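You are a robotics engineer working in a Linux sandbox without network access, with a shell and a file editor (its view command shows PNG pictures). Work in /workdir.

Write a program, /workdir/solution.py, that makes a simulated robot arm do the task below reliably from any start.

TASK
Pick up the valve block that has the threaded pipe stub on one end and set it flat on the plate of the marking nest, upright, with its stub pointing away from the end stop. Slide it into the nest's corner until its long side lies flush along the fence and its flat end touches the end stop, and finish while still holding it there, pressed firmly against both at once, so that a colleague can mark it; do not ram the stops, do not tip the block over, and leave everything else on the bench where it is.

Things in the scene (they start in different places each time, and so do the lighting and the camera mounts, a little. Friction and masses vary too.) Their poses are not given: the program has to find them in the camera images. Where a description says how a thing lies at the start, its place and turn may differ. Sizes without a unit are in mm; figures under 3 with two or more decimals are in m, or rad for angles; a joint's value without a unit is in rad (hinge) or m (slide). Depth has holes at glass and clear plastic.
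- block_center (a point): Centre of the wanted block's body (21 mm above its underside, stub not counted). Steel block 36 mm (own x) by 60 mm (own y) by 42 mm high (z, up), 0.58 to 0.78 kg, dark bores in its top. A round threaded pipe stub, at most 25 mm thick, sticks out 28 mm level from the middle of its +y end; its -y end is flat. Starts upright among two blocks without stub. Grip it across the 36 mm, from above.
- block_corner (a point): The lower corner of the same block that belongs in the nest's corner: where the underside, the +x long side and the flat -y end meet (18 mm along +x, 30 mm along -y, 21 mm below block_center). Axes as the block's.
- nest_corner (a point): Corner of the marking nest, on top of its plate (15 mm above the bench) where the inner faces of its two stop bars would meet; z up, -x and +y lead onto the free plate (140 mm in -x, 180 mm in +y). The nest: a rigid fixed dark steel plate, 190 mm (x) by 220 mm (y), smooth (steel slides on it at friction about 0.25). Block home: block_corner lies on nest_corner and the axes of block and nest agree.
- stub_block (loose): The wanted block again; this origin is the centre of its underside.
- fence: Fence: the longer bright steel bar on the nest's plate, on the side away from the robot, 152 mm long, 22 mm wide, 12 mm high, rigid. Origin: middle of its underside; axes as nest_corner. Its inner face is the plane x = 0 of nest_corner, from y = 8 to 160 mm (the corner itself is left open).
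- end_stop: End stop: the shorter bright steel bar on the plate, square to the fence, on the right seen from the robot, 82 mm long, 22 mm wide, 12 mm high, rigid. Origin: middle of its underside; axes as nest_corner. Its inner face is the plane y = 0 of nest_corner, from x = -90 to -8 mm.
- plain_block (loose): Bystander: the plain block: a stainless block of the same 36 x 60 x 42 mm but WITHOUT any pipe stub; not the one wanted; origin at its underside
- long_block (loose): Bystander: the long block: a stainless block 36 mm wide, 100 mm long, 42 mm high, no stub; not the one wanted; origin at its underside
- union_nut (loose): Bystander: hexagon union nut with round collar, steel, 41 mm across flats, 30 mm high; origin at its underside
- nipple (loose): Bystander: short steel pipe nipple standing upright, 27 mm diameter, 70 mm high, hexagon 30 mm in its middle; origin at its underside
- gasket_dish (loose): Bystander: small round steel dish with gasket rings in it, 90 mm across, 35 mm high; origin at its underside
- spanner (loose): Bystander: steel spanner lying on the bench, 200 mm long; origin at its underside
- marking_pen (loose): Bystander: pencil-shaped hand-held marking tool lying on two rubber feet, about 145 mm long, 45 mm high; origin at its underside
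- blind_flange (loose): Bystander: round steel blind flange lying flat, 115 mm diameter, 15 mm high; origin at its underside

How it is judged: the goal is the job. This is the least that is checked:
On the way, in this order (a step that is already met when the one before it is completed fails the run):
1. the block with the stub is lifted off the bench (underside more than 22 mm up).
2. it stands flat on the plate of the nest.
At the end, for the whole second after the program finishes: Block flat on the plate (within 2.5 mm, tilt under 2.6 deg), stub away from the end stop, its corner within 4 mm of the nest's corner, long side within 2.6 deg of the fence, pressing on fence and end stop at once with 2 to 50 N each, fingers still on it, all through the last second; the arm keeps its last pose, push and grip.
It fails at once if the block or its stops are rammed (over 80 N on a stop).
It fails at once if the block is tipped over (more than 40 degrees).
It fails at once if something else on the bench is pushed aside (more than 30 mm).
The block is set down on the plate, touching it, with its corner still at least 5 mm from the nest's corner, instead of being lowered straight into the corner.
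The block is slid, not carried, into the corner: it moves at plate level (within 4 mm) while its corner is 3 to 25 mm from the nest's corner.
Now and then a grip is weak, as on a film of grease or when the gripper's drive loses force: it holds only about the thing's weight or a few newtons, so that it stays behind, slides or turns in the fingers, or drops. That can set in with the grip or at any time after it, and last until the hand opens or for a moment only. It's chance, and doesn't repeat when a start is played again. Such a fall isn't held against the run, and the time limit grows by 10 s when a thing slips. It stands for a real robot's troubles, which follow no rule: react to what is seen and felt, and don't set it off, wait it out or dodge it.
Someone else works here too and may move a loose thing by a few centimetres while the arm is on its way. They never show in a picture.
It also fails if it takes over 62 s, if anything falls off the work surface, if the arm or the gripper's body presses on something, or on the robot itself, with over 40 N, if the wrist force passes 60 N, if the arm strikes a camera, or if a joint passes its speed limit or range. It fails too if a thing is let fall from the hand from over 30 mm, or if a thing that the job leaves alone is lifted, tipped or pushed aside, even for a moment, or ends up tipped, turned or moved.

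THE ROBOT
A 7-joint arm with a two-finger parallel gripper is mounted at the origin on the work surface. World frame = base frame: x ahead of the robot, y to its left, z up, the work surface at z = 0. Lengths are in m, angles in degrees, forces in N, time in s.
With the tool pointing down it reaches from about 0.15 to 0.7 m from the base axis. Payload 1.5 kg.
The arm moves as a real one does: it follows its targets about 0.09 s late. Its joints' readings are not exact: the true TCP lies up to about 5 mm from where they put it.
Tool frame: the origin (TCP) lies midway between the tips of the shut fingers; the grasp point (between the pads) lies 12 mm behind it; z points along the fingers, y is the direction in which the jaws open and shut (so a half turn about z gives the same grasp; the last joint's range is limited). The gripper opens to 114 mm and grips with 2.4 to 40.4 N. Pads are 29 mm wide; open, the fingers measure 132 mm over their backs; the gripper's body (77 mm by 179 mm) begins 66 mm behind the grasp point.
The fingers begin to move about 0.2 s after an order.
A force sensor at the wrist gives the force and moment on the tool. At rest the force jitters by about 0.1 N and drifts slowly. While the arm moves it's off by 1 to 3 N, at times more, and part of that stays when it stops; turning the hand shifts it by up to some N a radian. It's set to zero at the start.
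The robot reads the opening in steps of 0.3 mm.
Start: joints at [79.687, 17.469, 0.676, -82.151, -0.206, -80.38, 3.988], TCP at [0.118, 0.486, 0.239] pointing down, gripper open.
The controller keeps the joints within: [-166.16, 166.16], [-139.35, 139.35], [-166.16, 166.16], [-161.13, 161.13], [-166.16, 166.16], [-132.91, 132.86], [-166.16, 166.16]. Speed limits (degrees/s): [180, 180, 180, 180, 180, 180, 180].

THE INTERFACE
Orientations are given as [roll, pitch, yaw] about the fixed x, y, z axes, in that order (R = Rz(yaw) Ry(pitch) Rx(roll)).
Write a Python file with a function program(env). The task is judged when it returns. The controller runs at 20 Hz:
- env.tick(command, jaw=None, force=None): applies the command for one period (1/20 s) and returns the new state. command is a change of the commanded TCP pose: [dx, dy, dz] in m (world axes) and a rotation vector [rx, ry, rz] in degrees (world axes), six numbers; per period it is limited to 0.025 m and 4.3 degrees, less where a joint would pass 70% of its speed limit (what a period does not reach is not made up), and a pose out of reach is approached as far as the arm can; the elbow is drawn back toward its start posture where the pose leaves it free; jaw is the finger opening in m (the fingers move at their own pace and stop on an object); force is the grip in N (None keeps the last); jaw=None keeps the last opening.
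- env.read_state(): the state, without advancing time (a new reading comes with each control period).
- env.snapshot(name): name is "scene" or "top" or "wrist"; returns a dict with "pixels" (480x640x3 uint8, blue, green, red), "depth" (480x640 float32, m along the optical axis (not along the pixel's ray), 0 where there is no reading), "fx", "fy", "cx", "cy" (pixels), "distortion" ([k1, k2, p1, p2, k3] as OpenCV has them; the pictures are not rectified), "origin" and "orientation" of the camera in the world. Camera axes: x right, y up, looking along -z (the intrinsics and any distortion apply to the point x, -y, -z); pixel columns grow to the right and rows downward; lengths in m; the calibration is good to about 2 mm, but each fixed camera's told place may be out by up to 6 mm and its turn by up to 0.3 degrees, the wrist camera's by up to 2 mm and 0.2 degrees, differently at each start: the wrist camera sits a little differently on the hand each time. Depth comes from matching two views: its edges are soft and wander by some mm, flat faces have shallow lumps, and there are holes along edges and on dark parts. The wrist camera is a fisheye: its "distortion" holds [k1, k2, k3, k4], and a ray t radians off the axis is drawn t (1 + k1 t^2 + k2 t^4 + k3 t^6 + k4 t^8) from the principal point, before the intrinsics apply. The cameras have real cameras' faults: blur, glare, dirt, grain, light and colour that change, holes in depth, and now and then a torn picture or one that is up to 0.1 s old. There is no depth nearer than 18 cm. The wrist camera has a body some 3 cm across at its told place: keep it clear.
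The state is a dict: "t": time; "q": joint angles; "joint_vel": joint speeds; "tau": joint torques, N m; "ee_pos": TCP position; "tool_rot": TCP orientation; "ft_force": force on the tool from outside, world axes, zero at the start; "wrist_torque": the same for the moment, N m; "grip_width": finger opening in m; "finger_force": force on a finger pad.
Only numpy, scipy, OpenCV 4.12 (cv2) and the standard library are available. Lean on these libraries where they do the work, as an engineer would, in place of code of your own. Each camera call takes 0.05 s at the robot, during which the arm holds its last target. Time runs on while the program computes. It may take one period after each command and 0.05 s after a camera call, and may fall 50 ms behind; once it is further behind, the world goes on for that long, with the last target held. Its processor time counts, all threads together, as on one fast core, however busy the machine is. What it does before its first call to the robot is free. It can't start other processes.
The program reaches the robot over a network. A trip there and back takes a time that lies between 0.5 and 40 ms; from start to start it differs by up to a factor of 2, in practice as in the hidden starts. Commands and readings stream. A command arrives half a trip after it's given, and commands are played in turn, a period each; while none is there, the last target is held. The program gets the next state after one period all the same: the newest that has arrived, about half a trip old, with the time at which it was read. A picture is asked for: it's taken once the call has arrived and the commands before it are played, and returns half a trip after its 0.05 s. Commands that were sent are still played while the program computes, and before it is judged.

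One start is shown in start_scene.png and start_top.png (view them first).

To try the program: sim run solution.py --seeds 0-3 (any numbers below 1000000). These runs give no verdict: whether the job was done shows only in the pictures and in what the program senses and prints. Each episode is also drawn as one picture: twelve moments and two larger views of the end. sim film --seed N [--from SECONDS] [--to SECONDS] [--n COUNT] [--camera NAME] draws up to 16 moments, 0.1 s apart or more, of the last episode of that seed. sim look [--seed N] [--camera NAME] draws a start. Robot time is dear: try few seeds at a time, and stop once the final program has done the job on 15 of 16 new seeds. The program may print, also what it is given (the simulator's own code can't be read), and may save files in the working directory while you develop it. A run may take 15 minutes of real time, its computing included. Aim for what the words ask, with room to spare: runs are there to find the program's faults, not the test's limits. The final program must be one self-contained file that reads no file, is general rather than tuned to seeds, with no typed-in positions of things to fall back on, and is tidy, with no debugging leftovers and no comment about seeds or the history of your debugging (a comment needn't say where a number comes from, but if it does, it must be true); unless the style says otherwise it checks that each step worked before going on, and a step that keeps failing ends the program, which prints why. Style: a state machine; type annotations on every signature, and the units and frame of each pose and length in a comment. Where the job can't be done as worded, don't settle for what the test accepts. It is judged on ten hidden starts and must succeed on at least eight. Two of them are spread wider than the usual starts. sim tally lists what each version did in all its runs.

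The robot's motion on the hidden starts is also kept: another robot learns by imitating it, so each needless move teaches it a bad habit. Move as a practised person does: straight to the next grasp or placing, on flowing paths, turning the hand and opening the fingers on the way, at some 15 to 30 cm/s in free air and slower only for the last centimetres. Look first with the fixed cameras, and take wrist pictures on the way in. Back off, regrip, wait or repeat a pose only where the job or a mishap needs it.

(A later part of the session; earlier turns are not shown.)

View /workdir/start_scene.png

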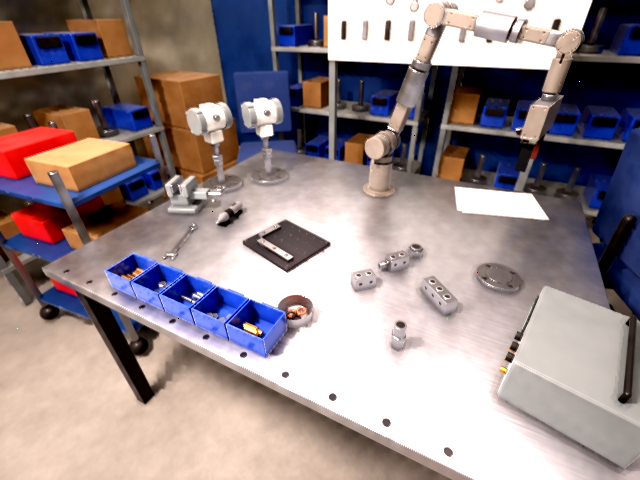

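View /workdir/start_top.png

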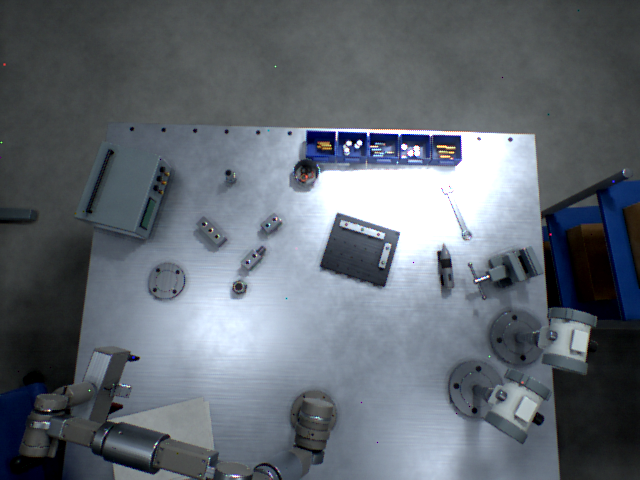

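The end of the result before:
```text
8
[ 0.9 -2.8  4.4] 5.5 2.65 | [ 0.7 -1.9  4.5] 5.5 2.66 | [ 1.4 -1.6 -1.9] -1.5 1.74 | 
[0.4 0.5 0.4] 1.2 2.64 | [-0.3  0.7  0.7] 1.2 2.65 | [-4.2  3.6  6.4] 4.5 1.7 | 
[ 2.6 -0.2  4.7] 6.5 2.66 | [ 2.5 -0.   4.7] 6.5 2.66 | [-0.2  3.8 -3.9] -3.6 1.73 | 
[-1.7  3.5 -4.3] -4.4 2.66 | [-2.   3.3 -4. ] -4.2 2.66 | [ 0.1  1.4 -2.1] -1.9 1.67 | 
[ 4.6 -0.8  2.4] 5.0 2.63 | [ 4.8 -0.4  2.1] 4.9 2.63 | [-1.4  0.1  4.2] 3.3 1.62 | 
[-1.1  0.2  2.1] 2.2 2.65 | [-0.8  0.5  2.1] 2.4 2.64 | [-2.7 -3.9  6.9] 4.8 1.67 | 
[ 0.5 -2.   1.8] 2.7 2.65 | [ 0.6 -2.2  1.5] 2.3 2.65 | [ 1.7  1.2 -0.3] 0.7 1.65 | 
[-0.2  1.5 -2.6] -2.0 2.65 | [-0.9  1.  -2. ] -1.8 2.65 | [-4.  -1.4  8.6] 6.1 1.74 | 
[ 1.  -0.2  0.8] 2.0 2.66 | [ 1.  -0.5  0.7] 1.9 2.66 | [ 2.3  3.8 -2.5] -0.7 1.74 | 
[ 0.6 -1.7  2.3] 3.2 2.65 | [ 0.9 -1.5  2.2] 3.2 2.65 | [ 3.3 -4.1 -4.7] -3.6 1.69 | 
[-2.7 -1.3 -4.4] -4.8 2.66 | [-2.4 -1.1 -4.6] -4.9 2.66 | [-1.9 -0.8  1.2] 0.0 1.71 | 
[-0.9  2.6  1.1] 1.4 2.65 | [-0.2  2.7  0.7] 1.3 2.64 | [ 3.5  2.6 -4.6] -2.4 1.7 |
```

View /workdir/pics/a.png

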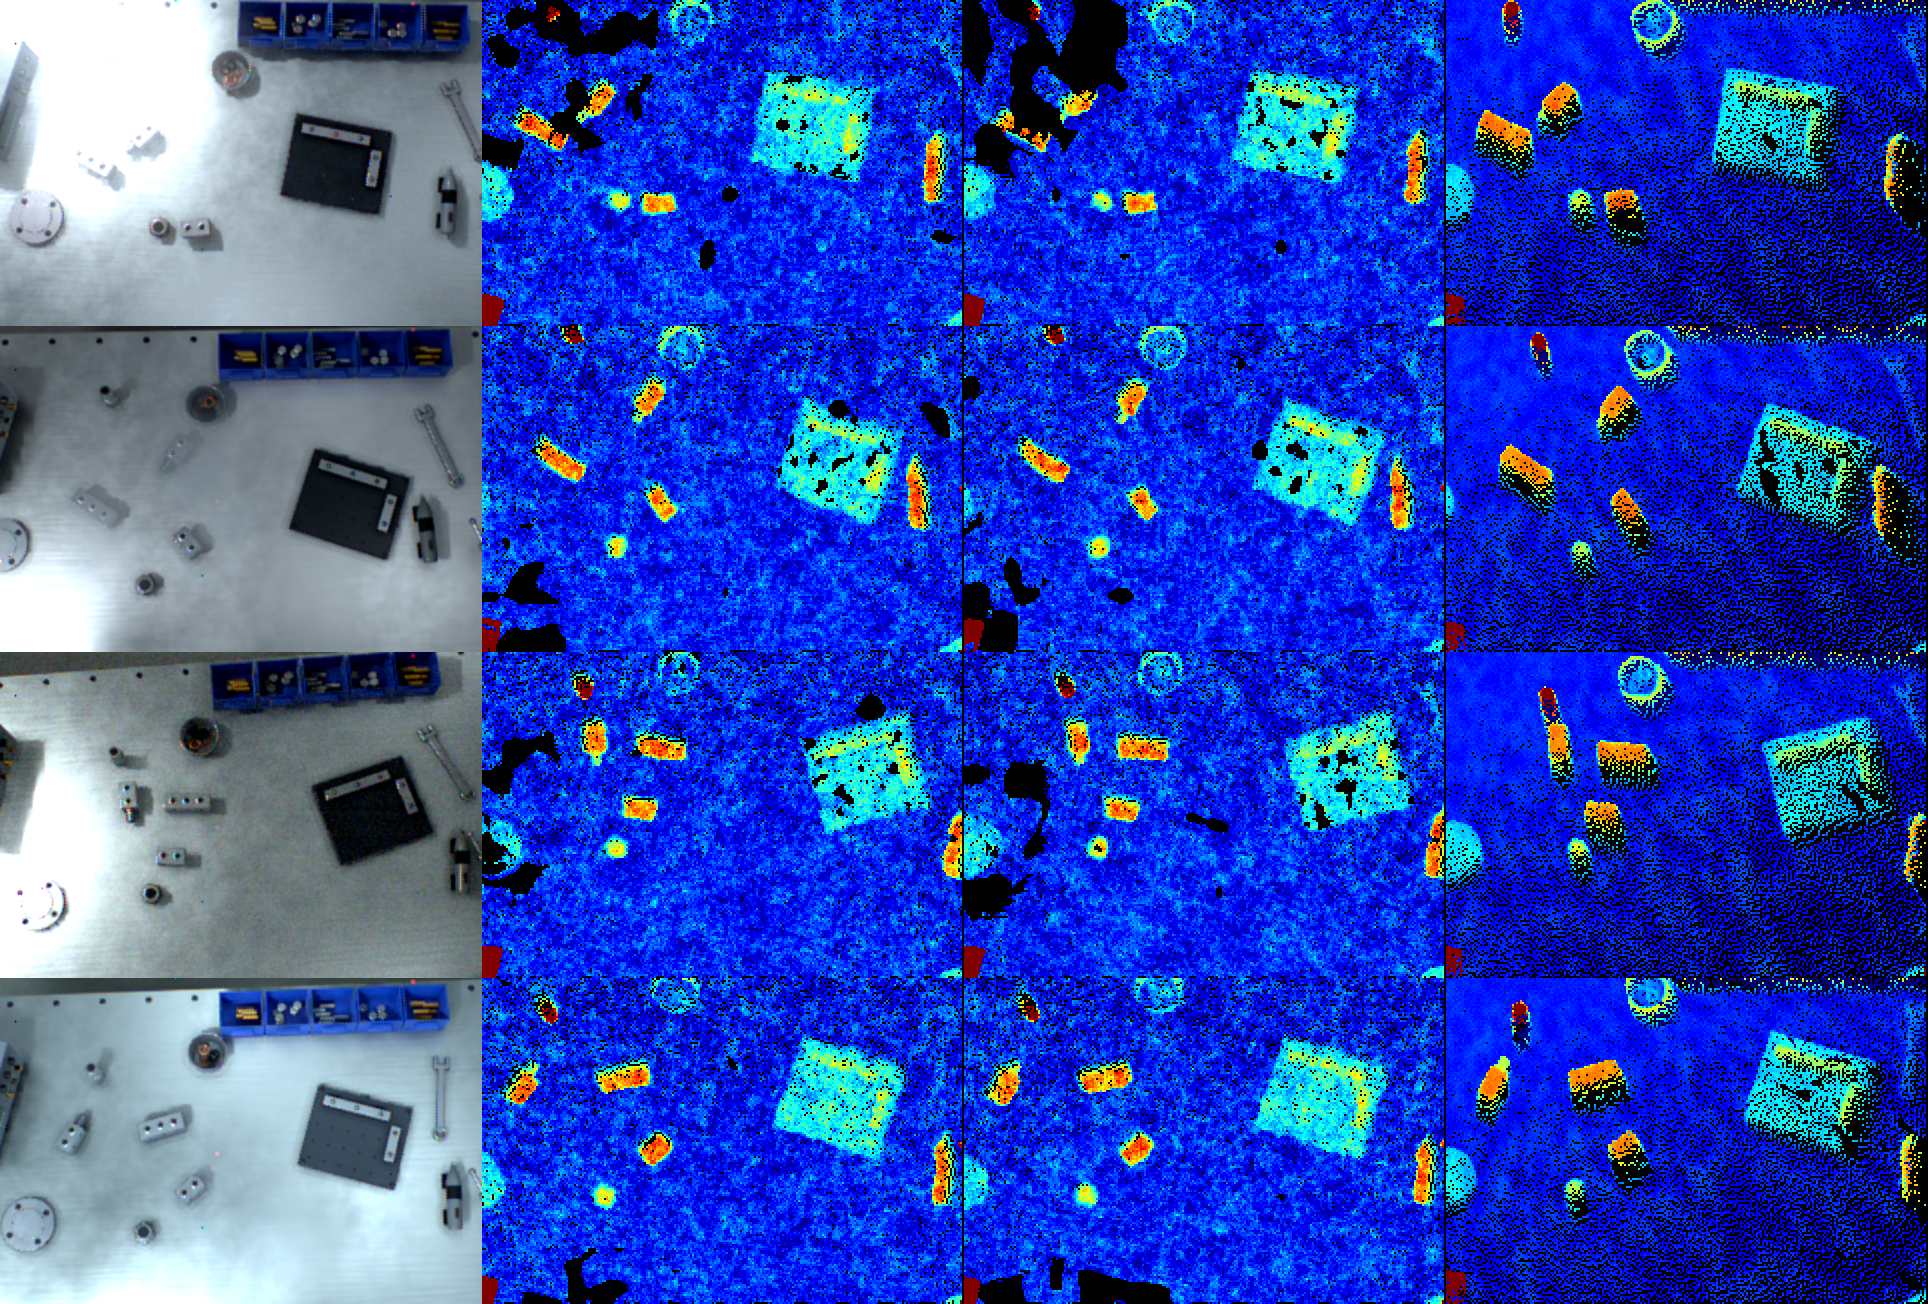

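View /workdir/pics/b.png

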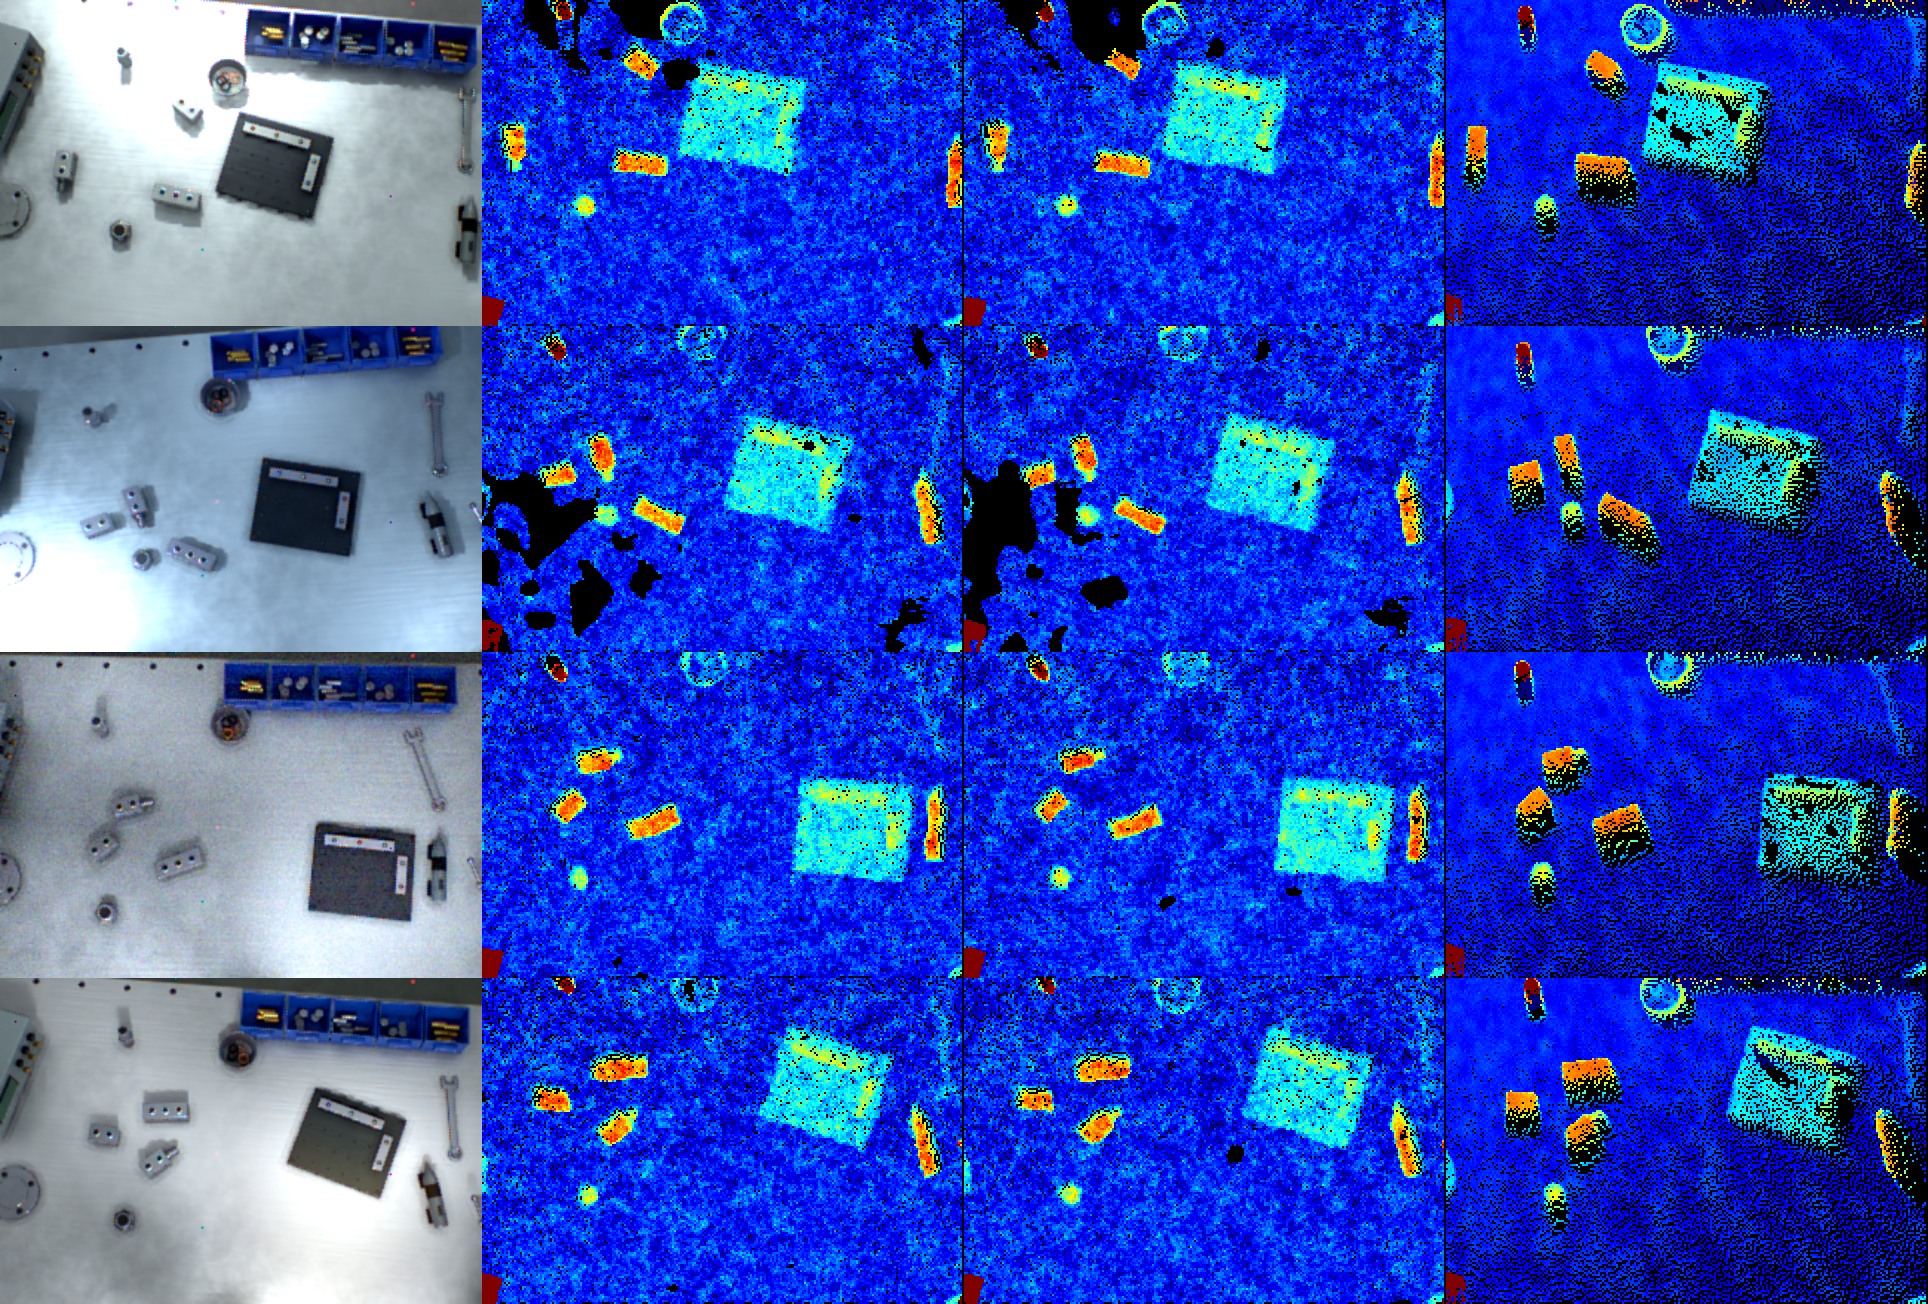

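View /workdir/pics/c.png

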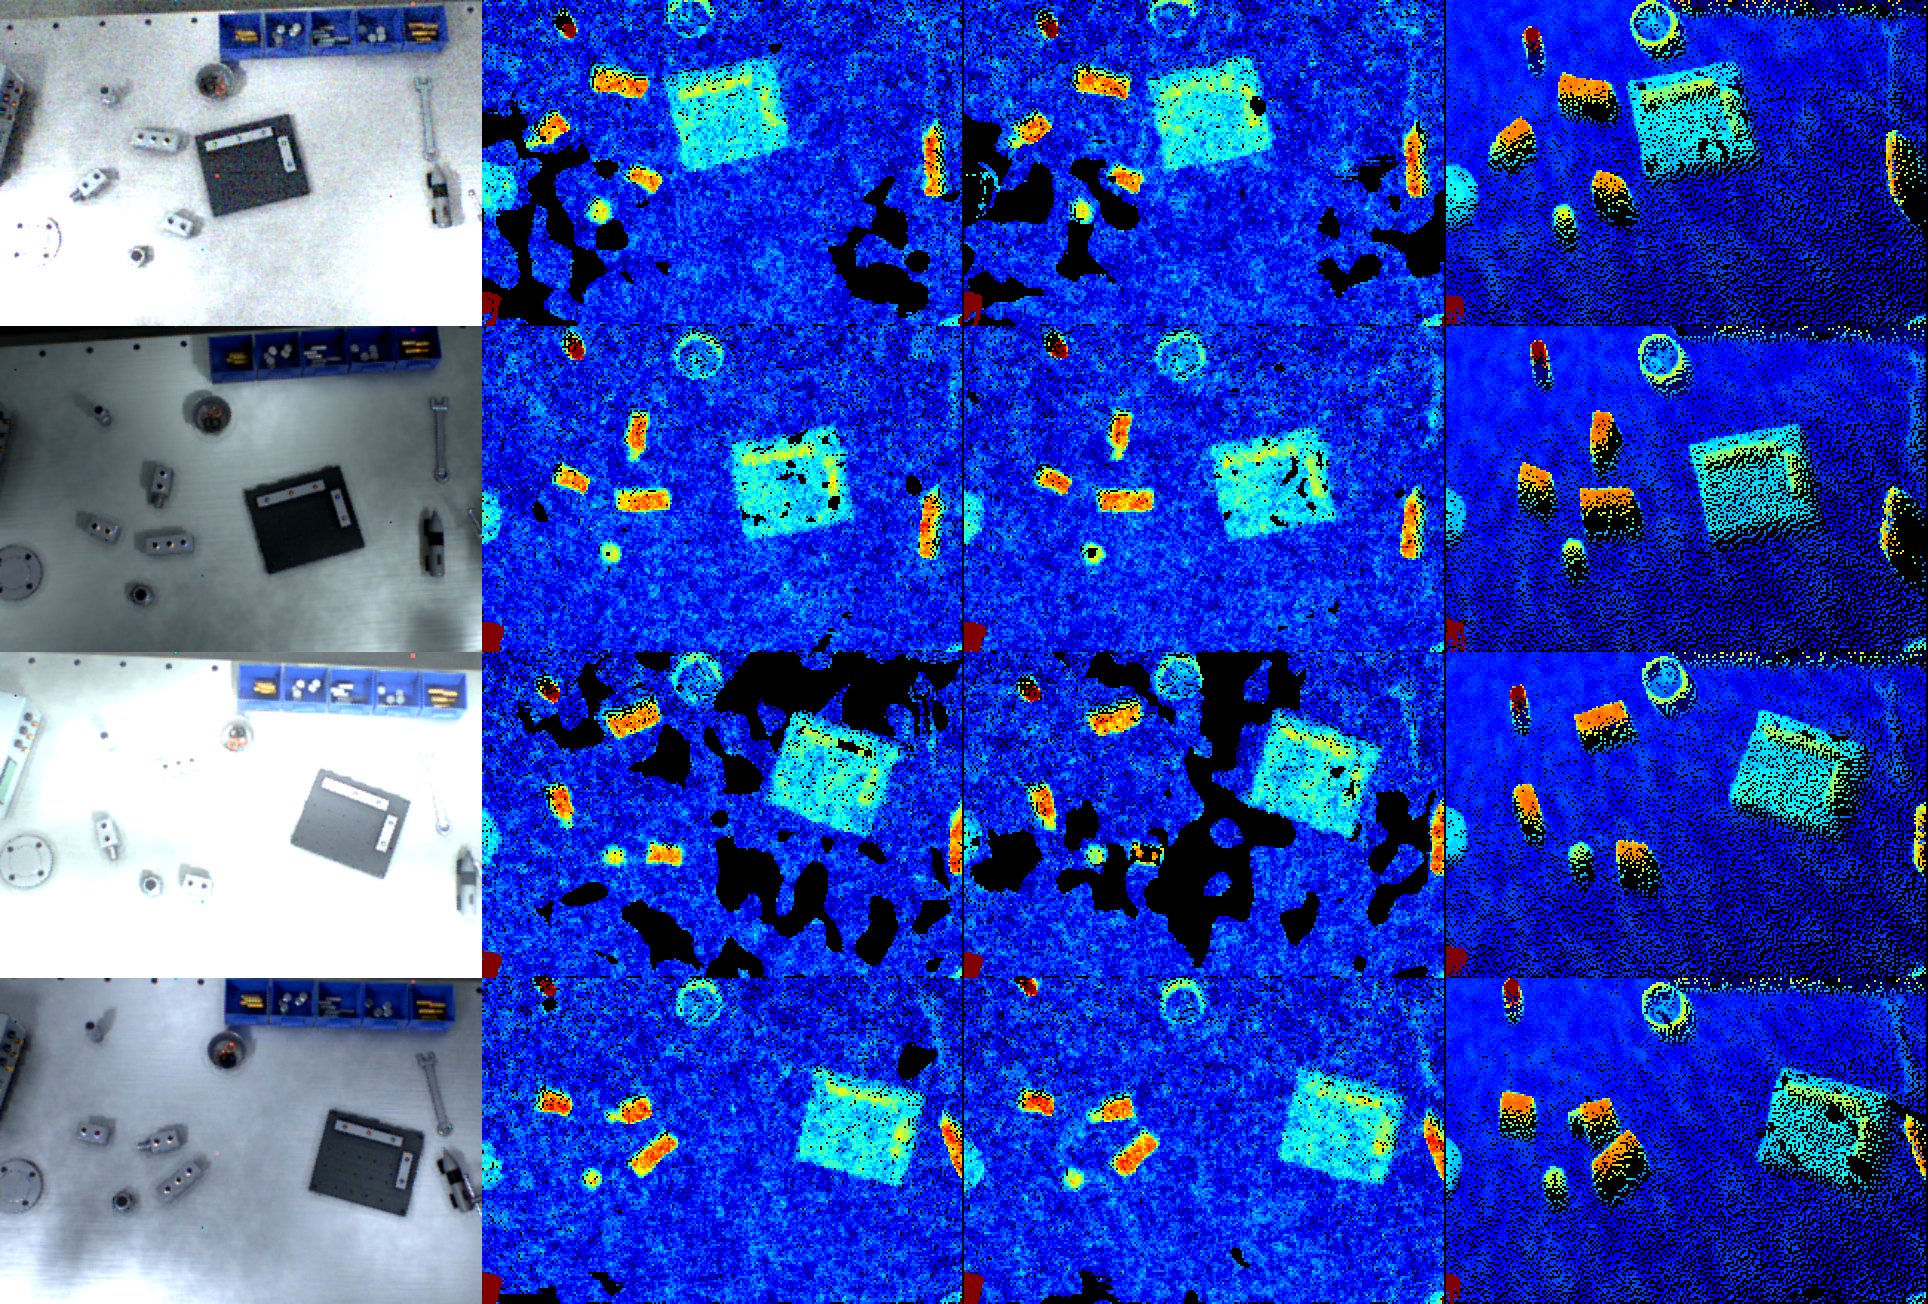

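```bash
cd /workdir; cat > dev/per.py <<'E'
from __future__ import annotations
from dataclasses import dataclass
from typing import Any
import cv2, numpy as np
from scipy.optimize import least_squares
from scipy.spatial.transform import Rotation
from scipy.special import expit
Array=np.ndarray
BLOCK_W,BLOCK_L,BLOCK_H=.036,.060,.042
STUB_L,STUB_W,STUB_TOP=.028,.021,.031
PLATE_H=.015;BAR_TOP=.027
def rot2(yaw):
    c,s=np.cos(np.radians(yaw)),np.sin(np.radians(yaw)); return np.array([[c,-s],[s,c]])
class View:
    def __init__(s,shot,fisheye):
        s.shot=shot;s.fisheye=fisheye
        s.K=np.array([[shot['fx'],0,shot['cx']],[0,shot['fy'],shot['cy']],[0,0,1.]])
        s.D=np.asarray(shot['distortion'],float)
        s.R=Rotation.from_euler('xyz',shot['orientation'],degrees=True).as_matrix()@np.diag([1.,-1,-1])
        s.o=np.array(shot['origin'],float)
        s.depth=shot['depth']
    def project(s,P):
        c=(P-s.o)@s.R
        x=(c[:,:2]/c[:,2:]).reshape(-1,1,2)
        if s.fisheye: return cv2.fisheye.distortPoints(x,s.K,s.D).reshape(-1,2)
        return x.reshape(-1,2)*[s.K[0,0],s.K[1,1]]+s.K[:2,2]
    def cloud(s,step=1):
        v,u=np.nonzero(s.depth[::step,::step]>0);u=u*step;v=v*step
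        uv=np.c_[u,v].astype(np.float64).reshape(-1,1,2)
        x=(cv2.fisheye.undistortPoints(uv,s.K,s.D) if s.fisheye else cv2.undistortPoints(uv,s.K,s.D)).reshape(-1,2)
        return (np.c_[x,np.ones(len(x))]*s.depth[v,u][:,None])@s.R.T+s.o
    def plane(s,step=8):
        P=s.cloud(step);P=P[(abs(P[:,2])<.03)&(np.hypot(P[:,0],P[:,1])<.85)]
        A=np.c_[P[:,:2]-s.o[:2],np.ones(len(P))];z=P[:,2]-np.median(P[:,2])
        for tol in(.008,.006,.004):
            m=abs(z)<tol;c=np.linalg.lstsq(A[m],P[m,2],rcond=None)[0];z=P[:,2]-A@c
        return c
    def level(s):
        c=s.plane()
        s.R=Rotation.from_rotvec([-c[1],c[0],0]).as_matrix()@s.R;s.o[2]-=c[2]
        return c
def box(p,x0,x1,y0,y1,soft):
    return expit(np.minimum(p[:,0]-x0,x1-p[:,0])/soft)*expit(np.minimum(p[:,1]-y0,y1-p[:,1])/soft)
def block_h(p,soft):
    return np.maximum(BLOCK_H*box(p,-.018,.018,-.03,.03,soft),STUB_TOP*box(p,-STUB_W/2,STUB_W/2,0,.03+STUB_L,soft))
def nest_h(p,soft):
    return PLATE_H*box(p,-.15,.04,-.04,.18,soft)+.012*(box(p,0,.022,.008,.16,soft)+box(p,-.09,-.008,-.022,0,soft))
def rect(view,pose,z,x0,x1,y0,y1,res=.001):
    X,Y=np.meshgrid(np.arange(x0,x1,res),np.arange(y1,y0,-res))
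    p=np.c_[X.ravel(),Y.ravel()]@rot2(pose[2]).T+pose[:2]
    uv=view.project(np.c_[p,np.full(len(p),z)]).astype(np.float32).reshape(*X.shape,2)
    return cv2.remap(view.shot['pixels'],uv,None,cv2.INTER_CUBIC)
def hmap(P,lo,n,res):
    ij=np.floor((P[:,:2]-lo)/res+.5).astype(int);m=((ij>=0)&(ij<n)).all(1);k=ij[m,0]*n[1]+ij[m,1]
    S=np.bincount(k,np.clip(P[m,2],-.01,.08),n[0]*n[1]).reshape(n).astype(np.float32);C=np.bincount(k,None,n[0]*n[1]).reshape(n).astype(np.float32)
    H=np.zeros(n,np.float32)
    for sg in(3,.6):
        w=cv2.GaussianBlur(C,(0,0),sg);ok=w>.02
        H[ok]=cv2.GaussianBlur(S,(0,0),sg)[ok]/w[ok]
    return H
def match(H,lo,res,model,win,yaws):
    r=int(np.ceil(np.hypot(max(-win[0],win[1]),max(-win[2],win[3]))/res))
    g=np.stack(np.meshgrid(*[np.arange(-r,r+1)*res]*2,indexing='ij'),-1).reshape(-1,2)
    best=np.full(H.shape,np.inf,np.float32);by=np.zeros(H.shape)
    for yaw in yaws:
        p=g@rot2(yaw);M=(box(p,*win,1e-5)>.5).reshape(2*r+1,-1).astype(np.float32);T=model(p,.002).reshape(M.shape).astype(np.float32)*M
        c=(cv2.filter2D(H*H,-1,M,borderType=0)-2*cv2.filter2D(H,-1,T,borderType=0)+(T*T).sum())/M.sum()
        by[c<best]=yaw;best=np.minimum(best,c)
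    out=[]
    for _ in range(4):
        i,j=np.unravel_index(best.argmin(),best.shape);out.append((np.array([lo[0]+i*res,lo[1]+j*res,by[i,j]]),np.sqrt(best[i,j])))
        cv2.circle(best,(int(j),int(i)),int(.045/res),np.inf,-1)
    return out
BW=(-.03,.03,-.044,.070);NW=(-.17,.06,-.06,.2)
def refine(P,pose,model,win,soft):
    q=P[box((P[:,:2]-pose[:2])@rot2(pose[2]),*win,1e-5)>.5]
    r=least_squares(lambda x:model((q[:,:2]-x[:2])@rot2(x[2]),soft)-q[:,2],pose,loss='soft_l1',f_scale=.004,x_scale=[.001,.001,1],max_nfev=10,ftol=1e-4)
    return r.x,np.sqrt(np.mean(r.fun**2))
def topview(shots):
    d=np.array([s['depth'] for s in shots]);s=dict(shots[0]);s['depth']=d.sum(0)/np.maximum((d>0).sum(0),1)
    s['pixels']=np.mean([x['pixels'] for x in shots],0).astype(np.uint8)
    v=View(s,False);v.level();return v
def coarse(v):
    P=v.cloud();lo=np.array([.15,-.6]);n=(170,300);H=hmap(P,lo,n,.004)
    b=[refine(P,p,block_h,BW,.002)+(c,) for p,c in match(H,lo,.004,block_h,BW,range(0,360,15))]
    p,c=match(np.minimum(H[::2,::2],.03),lo,.008,nest_h,NW,range(-60,61,6))[0]
    return b,refine(P,p,nest_h,NW,.003)
E
cat > dev/t1.py <<'E'
import sys,pickle,time;sys.path.insert(0,'dev')
from per import *
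np.set_printoptions(precision=3,suppress=True,linewidth=200)
ims=[];Z=[];NZ=[]
for i in range(12):
    o=pickle.load(open(f'data/cap{i}.pkl','rb'));t=time.process_time()
    v=topview([o['top'],o['top2']]);b,n=coarse(v)
    print(i,round(time.process_time()-t,2),b[0][0],np.array([[x[1],x[2]] for x in b]).ravel()*1000,n)
    a=rect(v,n[0],BAR_TOP,-.18,.07,-.07,.21);cv2.rectangle(a,(180,50),(202,202),(0,0,255));cv2.rectangle(a,(90,210),(172,232),(0,0,255))
    ims.append(np.hstack([a[:280],rect(v,b[0][0],BLOCK_H,-.04,.04,-.06,.08,.0005)[:280]]))
cv2.imwrite('pics/a.png',np.vstack([np.hstack(ims[4*j:4*j+4]) for j in range(3)]))
E
python3 dev/t1.py
```

View /workdir/pics/a.png

```text
0 1.61 [  0.395   0.133 182.416] [ 8.213  7.584  9.276  8.072  8.735 10.15   9.885 11.731] (array([  0.59 ,  -0.258, -10.604]), np.float64(0.0038281652903062757))
1 1.33 [ 0.659  0.142 58.774] [ 6.31   6.013  6.443  6.734 10.699 10.637 13.743 11.426] (array([  0.556,  -0.319, -19.61 ]), np.float64(0.003894351754206909))
2 1.27 [ 0.627  0.251 92.729] [ 6.706  6.433  7.979  8.122  9.919 11.276 15.511 12.48 ] (array([ 0.625, -0.344, 14.871]), np.float64(0.003716467473133096))
3 1.22 [  0.582   0.394 243.49 ] [ 8.67   7.73   9.202  9.646 10.714 10.629 13.623 11.357] (array([  0.594,  -0.327, -18.333]), np.float64(0.003491519302070757))
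4 1.45 [ 0.512  0.413 88.071] [ 6.874  6.662  8.629  8.563 14.697 11.812  9.025 12.131] (array([  0.6  ,  -0.121, -10.271]), np.float64(0.0037013790513811423))
5 1.24 [  0.547   0.238 102.564] [ 6.455  5.812  5.26   6.506 10.677 10.421  9.179 10.526] (array([  0.544,  -0.213, -13.854]), np.float64(0.0033667353043872954))
6 1.29 [  0.582   0.258 195.534] [ 6.152  5.563  8.732  8.447  9.936  9.893 11.099 10.662] (array([ 0.494, -0.334, -5.509]), np.float64(0.0033820545693864913))
7 1.26 [  0.498   0.211 223.51 ] [ 6.916  6.79   8.235  8.159  8.661 10.354  8.489 11.531] (array([  0.612,  -0.294, -17.423]), np.float64(0.0036686014872320412))
8 1.28 [ 0.541  0.341 34.947] [ 7.597  7.013  7.083  7.174  8.982  9.853  9.739 11.048] (array([ 0.637, -0.069, 11.924]), np.float64(0.0034607602594932687))
9 1.21 [ 0.592  0.171 82.37 ] [ 6.637  7.11   7.474  7.626 10.564 10.561  9.443 10.606] (array([ 0.552, -0.196, 10.925]), np.float64(0.0036662195252761508))
10 1.43 [  0.506   0.323 106.11 ] [ 5.712  5.04   7.78   7.819 17.734 10.823 14.862 12.744] (array([  0.588,  -0.303, -18.87 ]), np.float64(0.0036933441266829557))
11 1.37 [ 0.538  0.167 12.763] [ 5.839  5.765  7.862  7.493 11.589 11.734 13.396 11.765] (array([  0.539,  -0.364, -14.896]), np.float64(0.003447291476118586))
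```

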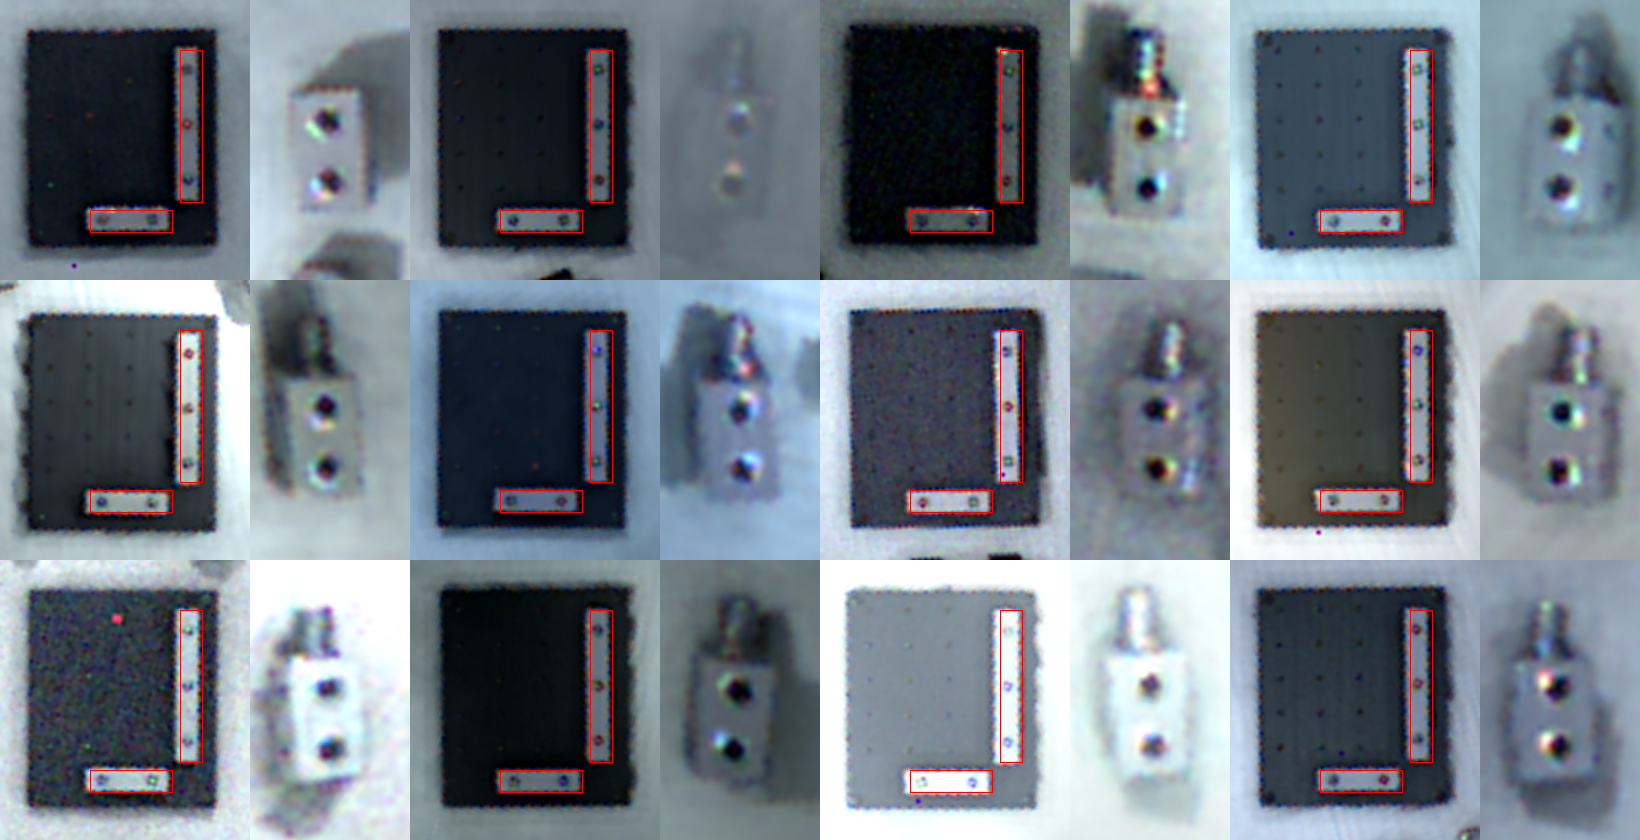

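```bash
cd /workdir; cat >> dev/per.py <<'E'
cv2.setNumThreads(1)
# regions: x0,x1,y0,y1,height
BR=[([(-.013,.013,-.025,0)],.042),([(-.013,.013,0,.025)],.042),([(-.006,.006,.036,.052)],.029),
    ([(-.024,-.016,.038,.058),(.016,.024,.038,.058)],0.003),([(-.032,-.024,-.03,.03),(.024,.032,-.03,.03)],0),([(-.018,.018,-.044,-.036)],0)]
def match2(H,lo,res,regs,yaws,r):
    g=np.stack(np.meshgrid(*[np.arange(-r,r+1)*res]*2,indexing='ij'),-1).reshape(-1,2)
    best=np.full(H.shape,np.inf,np.float32);by=np.zeros(H.shape)
    for yaw in yaws:
        p=g@rot2(yaw);W=0;T=0;k=0
        for bs,h in regs:
            m=sum(box(p,*b,.0005) for b in bs);m/=m.sum()*len(regs);W=W+m;T=T+m*h;k+=h*h/len(regs)
        W=W.reshape(2*r+1,-1).astype(np.float32);T=T.reshape(2*r+1,-1).astype(np.float32)
        c=cv2.filter2D(H*H,-1,W,borderType=0)-2*cv2.filter2D(H,-1,T,borderType=0)+k
        by[c<best]=yaw;best=np.minimum(best,c)
    out=[]
    for _ in range(4):
        i,j=np.unravel_index(best.argmin(),best.shape);out.append((np.array([lo[0]+i*res,lo[1]+j*res,by[i,j]]),np.sqrt(best[i,j])))
        cv2.circle(best,(int(j),int(i)),int(.045/res),np.inf,-1)
    return out
def coarse(v):
    P=v.cloud();lo=np.array([.15,-.6]);n=(170,300);H=hmap(P,lo,n,.004)
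    b=[refine(P,p,block_h,BW,.002)+(c,) for p,c in match2(H,lo,.004,BR,range(0,360,12),16)]
    p,c=match(np.minimum(H[::2,::2],.03),lo,.008,nest_h,NW,range(-60,61,6))[0]
    return b,refine(P,p,nest_h,NW,.003)
E
OMP_NUM_THREADS=1 OPENBLAS_NUM_THREADS=1 python3 dev/t1.py
cat > dev/ex_body.py <<'E'

import pickle,time,os
from scipy.signal.windows import tukey
def wrap(a): return (a+180)%360-180
def program(env):
    log=[];shots=[]
    def snap(n,tag):
        s=env.snapshot(n);shots.append((tag,n,s,env.read_state()));return s
    v=topview([snap('top','s') for _ in range(3)]);t0=env.read_state()['t']
    b,n=coarse(v);B=b[0][0];N=n[0];st=env.read_state();print(B,N,t0,st['t'])
    cmd=np.r_[st['ee_pos'],st['tool_rot'][2]];S={'st':st}
    def tick(d,**k):
        cmd[:]+=d;S['st']=env.tick([d[0],d[1],d[2],0,0,d[3]],**k);log.append((cmd.copy(),S['st']));return S['st']
    def go(goal,T,pics=(),tag='',**k):
        w=tukey(int(T*20)+2,.8)[1:-1];w/=w.sum();d=np.array(goal)-cmd
        for i,x in enumerate(w):
            tick(d*x,**k)
            if i in pics: snap('wrist',tag)
    def hold(n,**k):
        for _ in range(n): tick(np.zeros(4),**k)
    try:
        opts=[(cmd[3]+wrap(B[2]+s-cmd[3]),s) for s in(90,-90)]
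        y,s=min(opts,key=lambda o:abs(o[0]-30))
        go([B[0],B[1],.14,y],3,(35,45,52),'app',jaw=.07);hold(6);w=snap('wrist','h14')
        wv=View(w,True);print('lev',wv.plane());P=wv.cloud(2);P[:,2]-=wv.plane()[2];B2,e=refine(P,B,block_h,BW,.001);print(B2,e);dz=wv.plane()[2]
        y+=B2[2]-B[2]
        for z in(.10,.07): go([B2[0],B2[1],z,y],.5);hold(5);snap('wrist',f'h{z}')
        go([B2[0],B2[1],.02+dz,y],.8);hold(5);snap('wrist','down')
        print('close',S['st']['t']);hold(25,jaw=0.,force=40);snap('wrist','grip')
        go([B2[0],B2[1],.085,y],.8);hold(10);snap('wrist','lift')
        g=N[:2]+rot2(N[2])@[-.018-.02,.03+.022];yy=wrap(N[2]+s)
        go([g[0],g[1],.085,yy],3.5,(50,60),'carry');hold(10);snap('wrist','over')
        go([g[0],g[1],.045+dz,yy],.6);hold(8);snap('wrist','low');f0=S['st']['ft_force'].copy();print('down',S['st']['t'])
        for _ in range(60):
            if tick(np.array([0,0,-.0004,0]))['ft_force'][2]-f0[2]>6:break
        hold(10);f0=S['st']['ft_force'].copy();print('x',S['st']['t'])
        ex=np.r_[rot2(N[2])[:,0],0];ey=np.r_[rot2(N[2])[:,1],0]
        for _ in range(120):
            if (tick(np.r_[ex*.0004,0])['ft_force']-f0)@ex<-8:break
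        hold(10);print('y',S['st']['t'])
        for _ in range(120):
            if (tick(np.r_[-ey*.0004,0])['ft_force']-f0)@ey>14:break
        hold(20);snap('wrist','end');snap('top','end')
    finally:
        i=len([f for f in os.listdir('/workdir/data') if f.startswith('ex')])
        pickle.dump((log,shots,B,N),open(f'/workdir/data/ex{i}.pkl','wb'))
E
cat dev/per.py dev/ex_body.py > dev/ex.py; sim run dev/ex.py --seeds 1; ls pics
```

```text
0 0.51 [ 0.604  0.249 42.839] [ 9.061  5.88   8.256  8.808 13.738  9.479 11.455 10.057] (array([  0.59 ,  -0.258, -10.604]), np.float64(0.0038281652903062757))
1 0.46 [ 0.659  0.142 58.774] [ 6.31   5.247 11.489  7.76   6.534  8.292 12.271  9.405] (array([  0.556,  -0.319, -19.61 ]), np.float64(0.003894351754206909))
2 0.43 [ 0.627  0.251 92.926] [ 6.716  5.09  14.43   8.681  7.998  8.697 13.017  9.863] (array([ 0.625, -0.344, 14.871]), np.float64(0.003716467473133096))
3 0.47 [  0.582   0.394 243.49 ] [ 8.67   5.552 12.478  8.216  9.862  9.987 14.939 10.286] (array([  0.594,  -0.327, -18.333]), np.float64(0.003491519302070757))
4 0.57 [ 0.512  0.413 88.097] [ 6.942  5.64   8.675  8.738 13.238  9.23  12.444  9.623] (array([  0.6  ,  -0.121, -10.271]), np.float64(0.0037013790513811423))
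5 0.55 [  0.547   0.238 102.559] [ 6.451  4.563  5.191  6.122 10.519  7.139 12.594  8.469] (array([  0.544,  -0.213, -13.854]), np.float64(0.0033667353043872954))
6 0.44 [  0.582   0.258 195.531] [ 6.152  4.521 11.118  6.298 11.085  8.692 12.015  9.126] (array([ 0.494, -0.334, -5.509]), np.float64(0.0033820545693864913))
7 0.49 [  0.498   0.211 223.334] [ 7.016  4.829  8.173  7.271 12.202  8.728 11.166 10.22 ] (array([  0.612,  -0.294, -17.423]), np.float64(0.0036686014872320412))
8 0.43 [ 0.541  0.341 34.946] [ 7.529  5.007 12.086  8.155  6.983  8.355 12.024  9.114] (array([ 0.637, -0.069, 11.924]), np.float64(0.0034607602594932687))
9 0.55 [ 0.591  0.171 82.275] [ 6.658  4.608 12.144  7.664  7.418  8.317 12.271  9.215] (array([ 0.552, -0.196, 10.925]), np.float64(0.0036662195252761508))
10 0.45 [  0.506   0.323 106.11 ] [ 5.749  4.244 17.891  7.33   7.505  8.471 18.19  11.747] (array([  0.588,  -0.303, -18.87 ]), np.float64(0.0036933441266829557))
11 0.45 [ 0.538  0.167 12.761] [ 5.795  4.384  7.9    7.971 12.423 10.077 12.657 11.602] (array([  0.539,  -0.364, -14.896]), np.float64(0.003447291476118586))
seed 1: ran (28.8 s, 0.28 s of it while the program computed)
  peaks (forces smoothed over 0.04 s; joint_speed as a share of its limit): {'wrist_N': 19.15, 'joint_speed': 0.42}
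  printed:
    [  0.58222693   0.39472104 242.78262132] [  0.59388542  -0.3270408  -18.2923223 ] 0.1583 0.4333
    lev [-0.00276979 -0.00106214 -0.00455163]
    [  0.58613757   0.39425027 242.39338407] 0.004765305364128588
    close 6.6083
    down 14.4833
    x 16.8417
    y 20.3917
seed 1 drawn, picture: /workdir/pics/film_13_1.png
1 run
a.png
b.png
c.png
film_13_1.png
```

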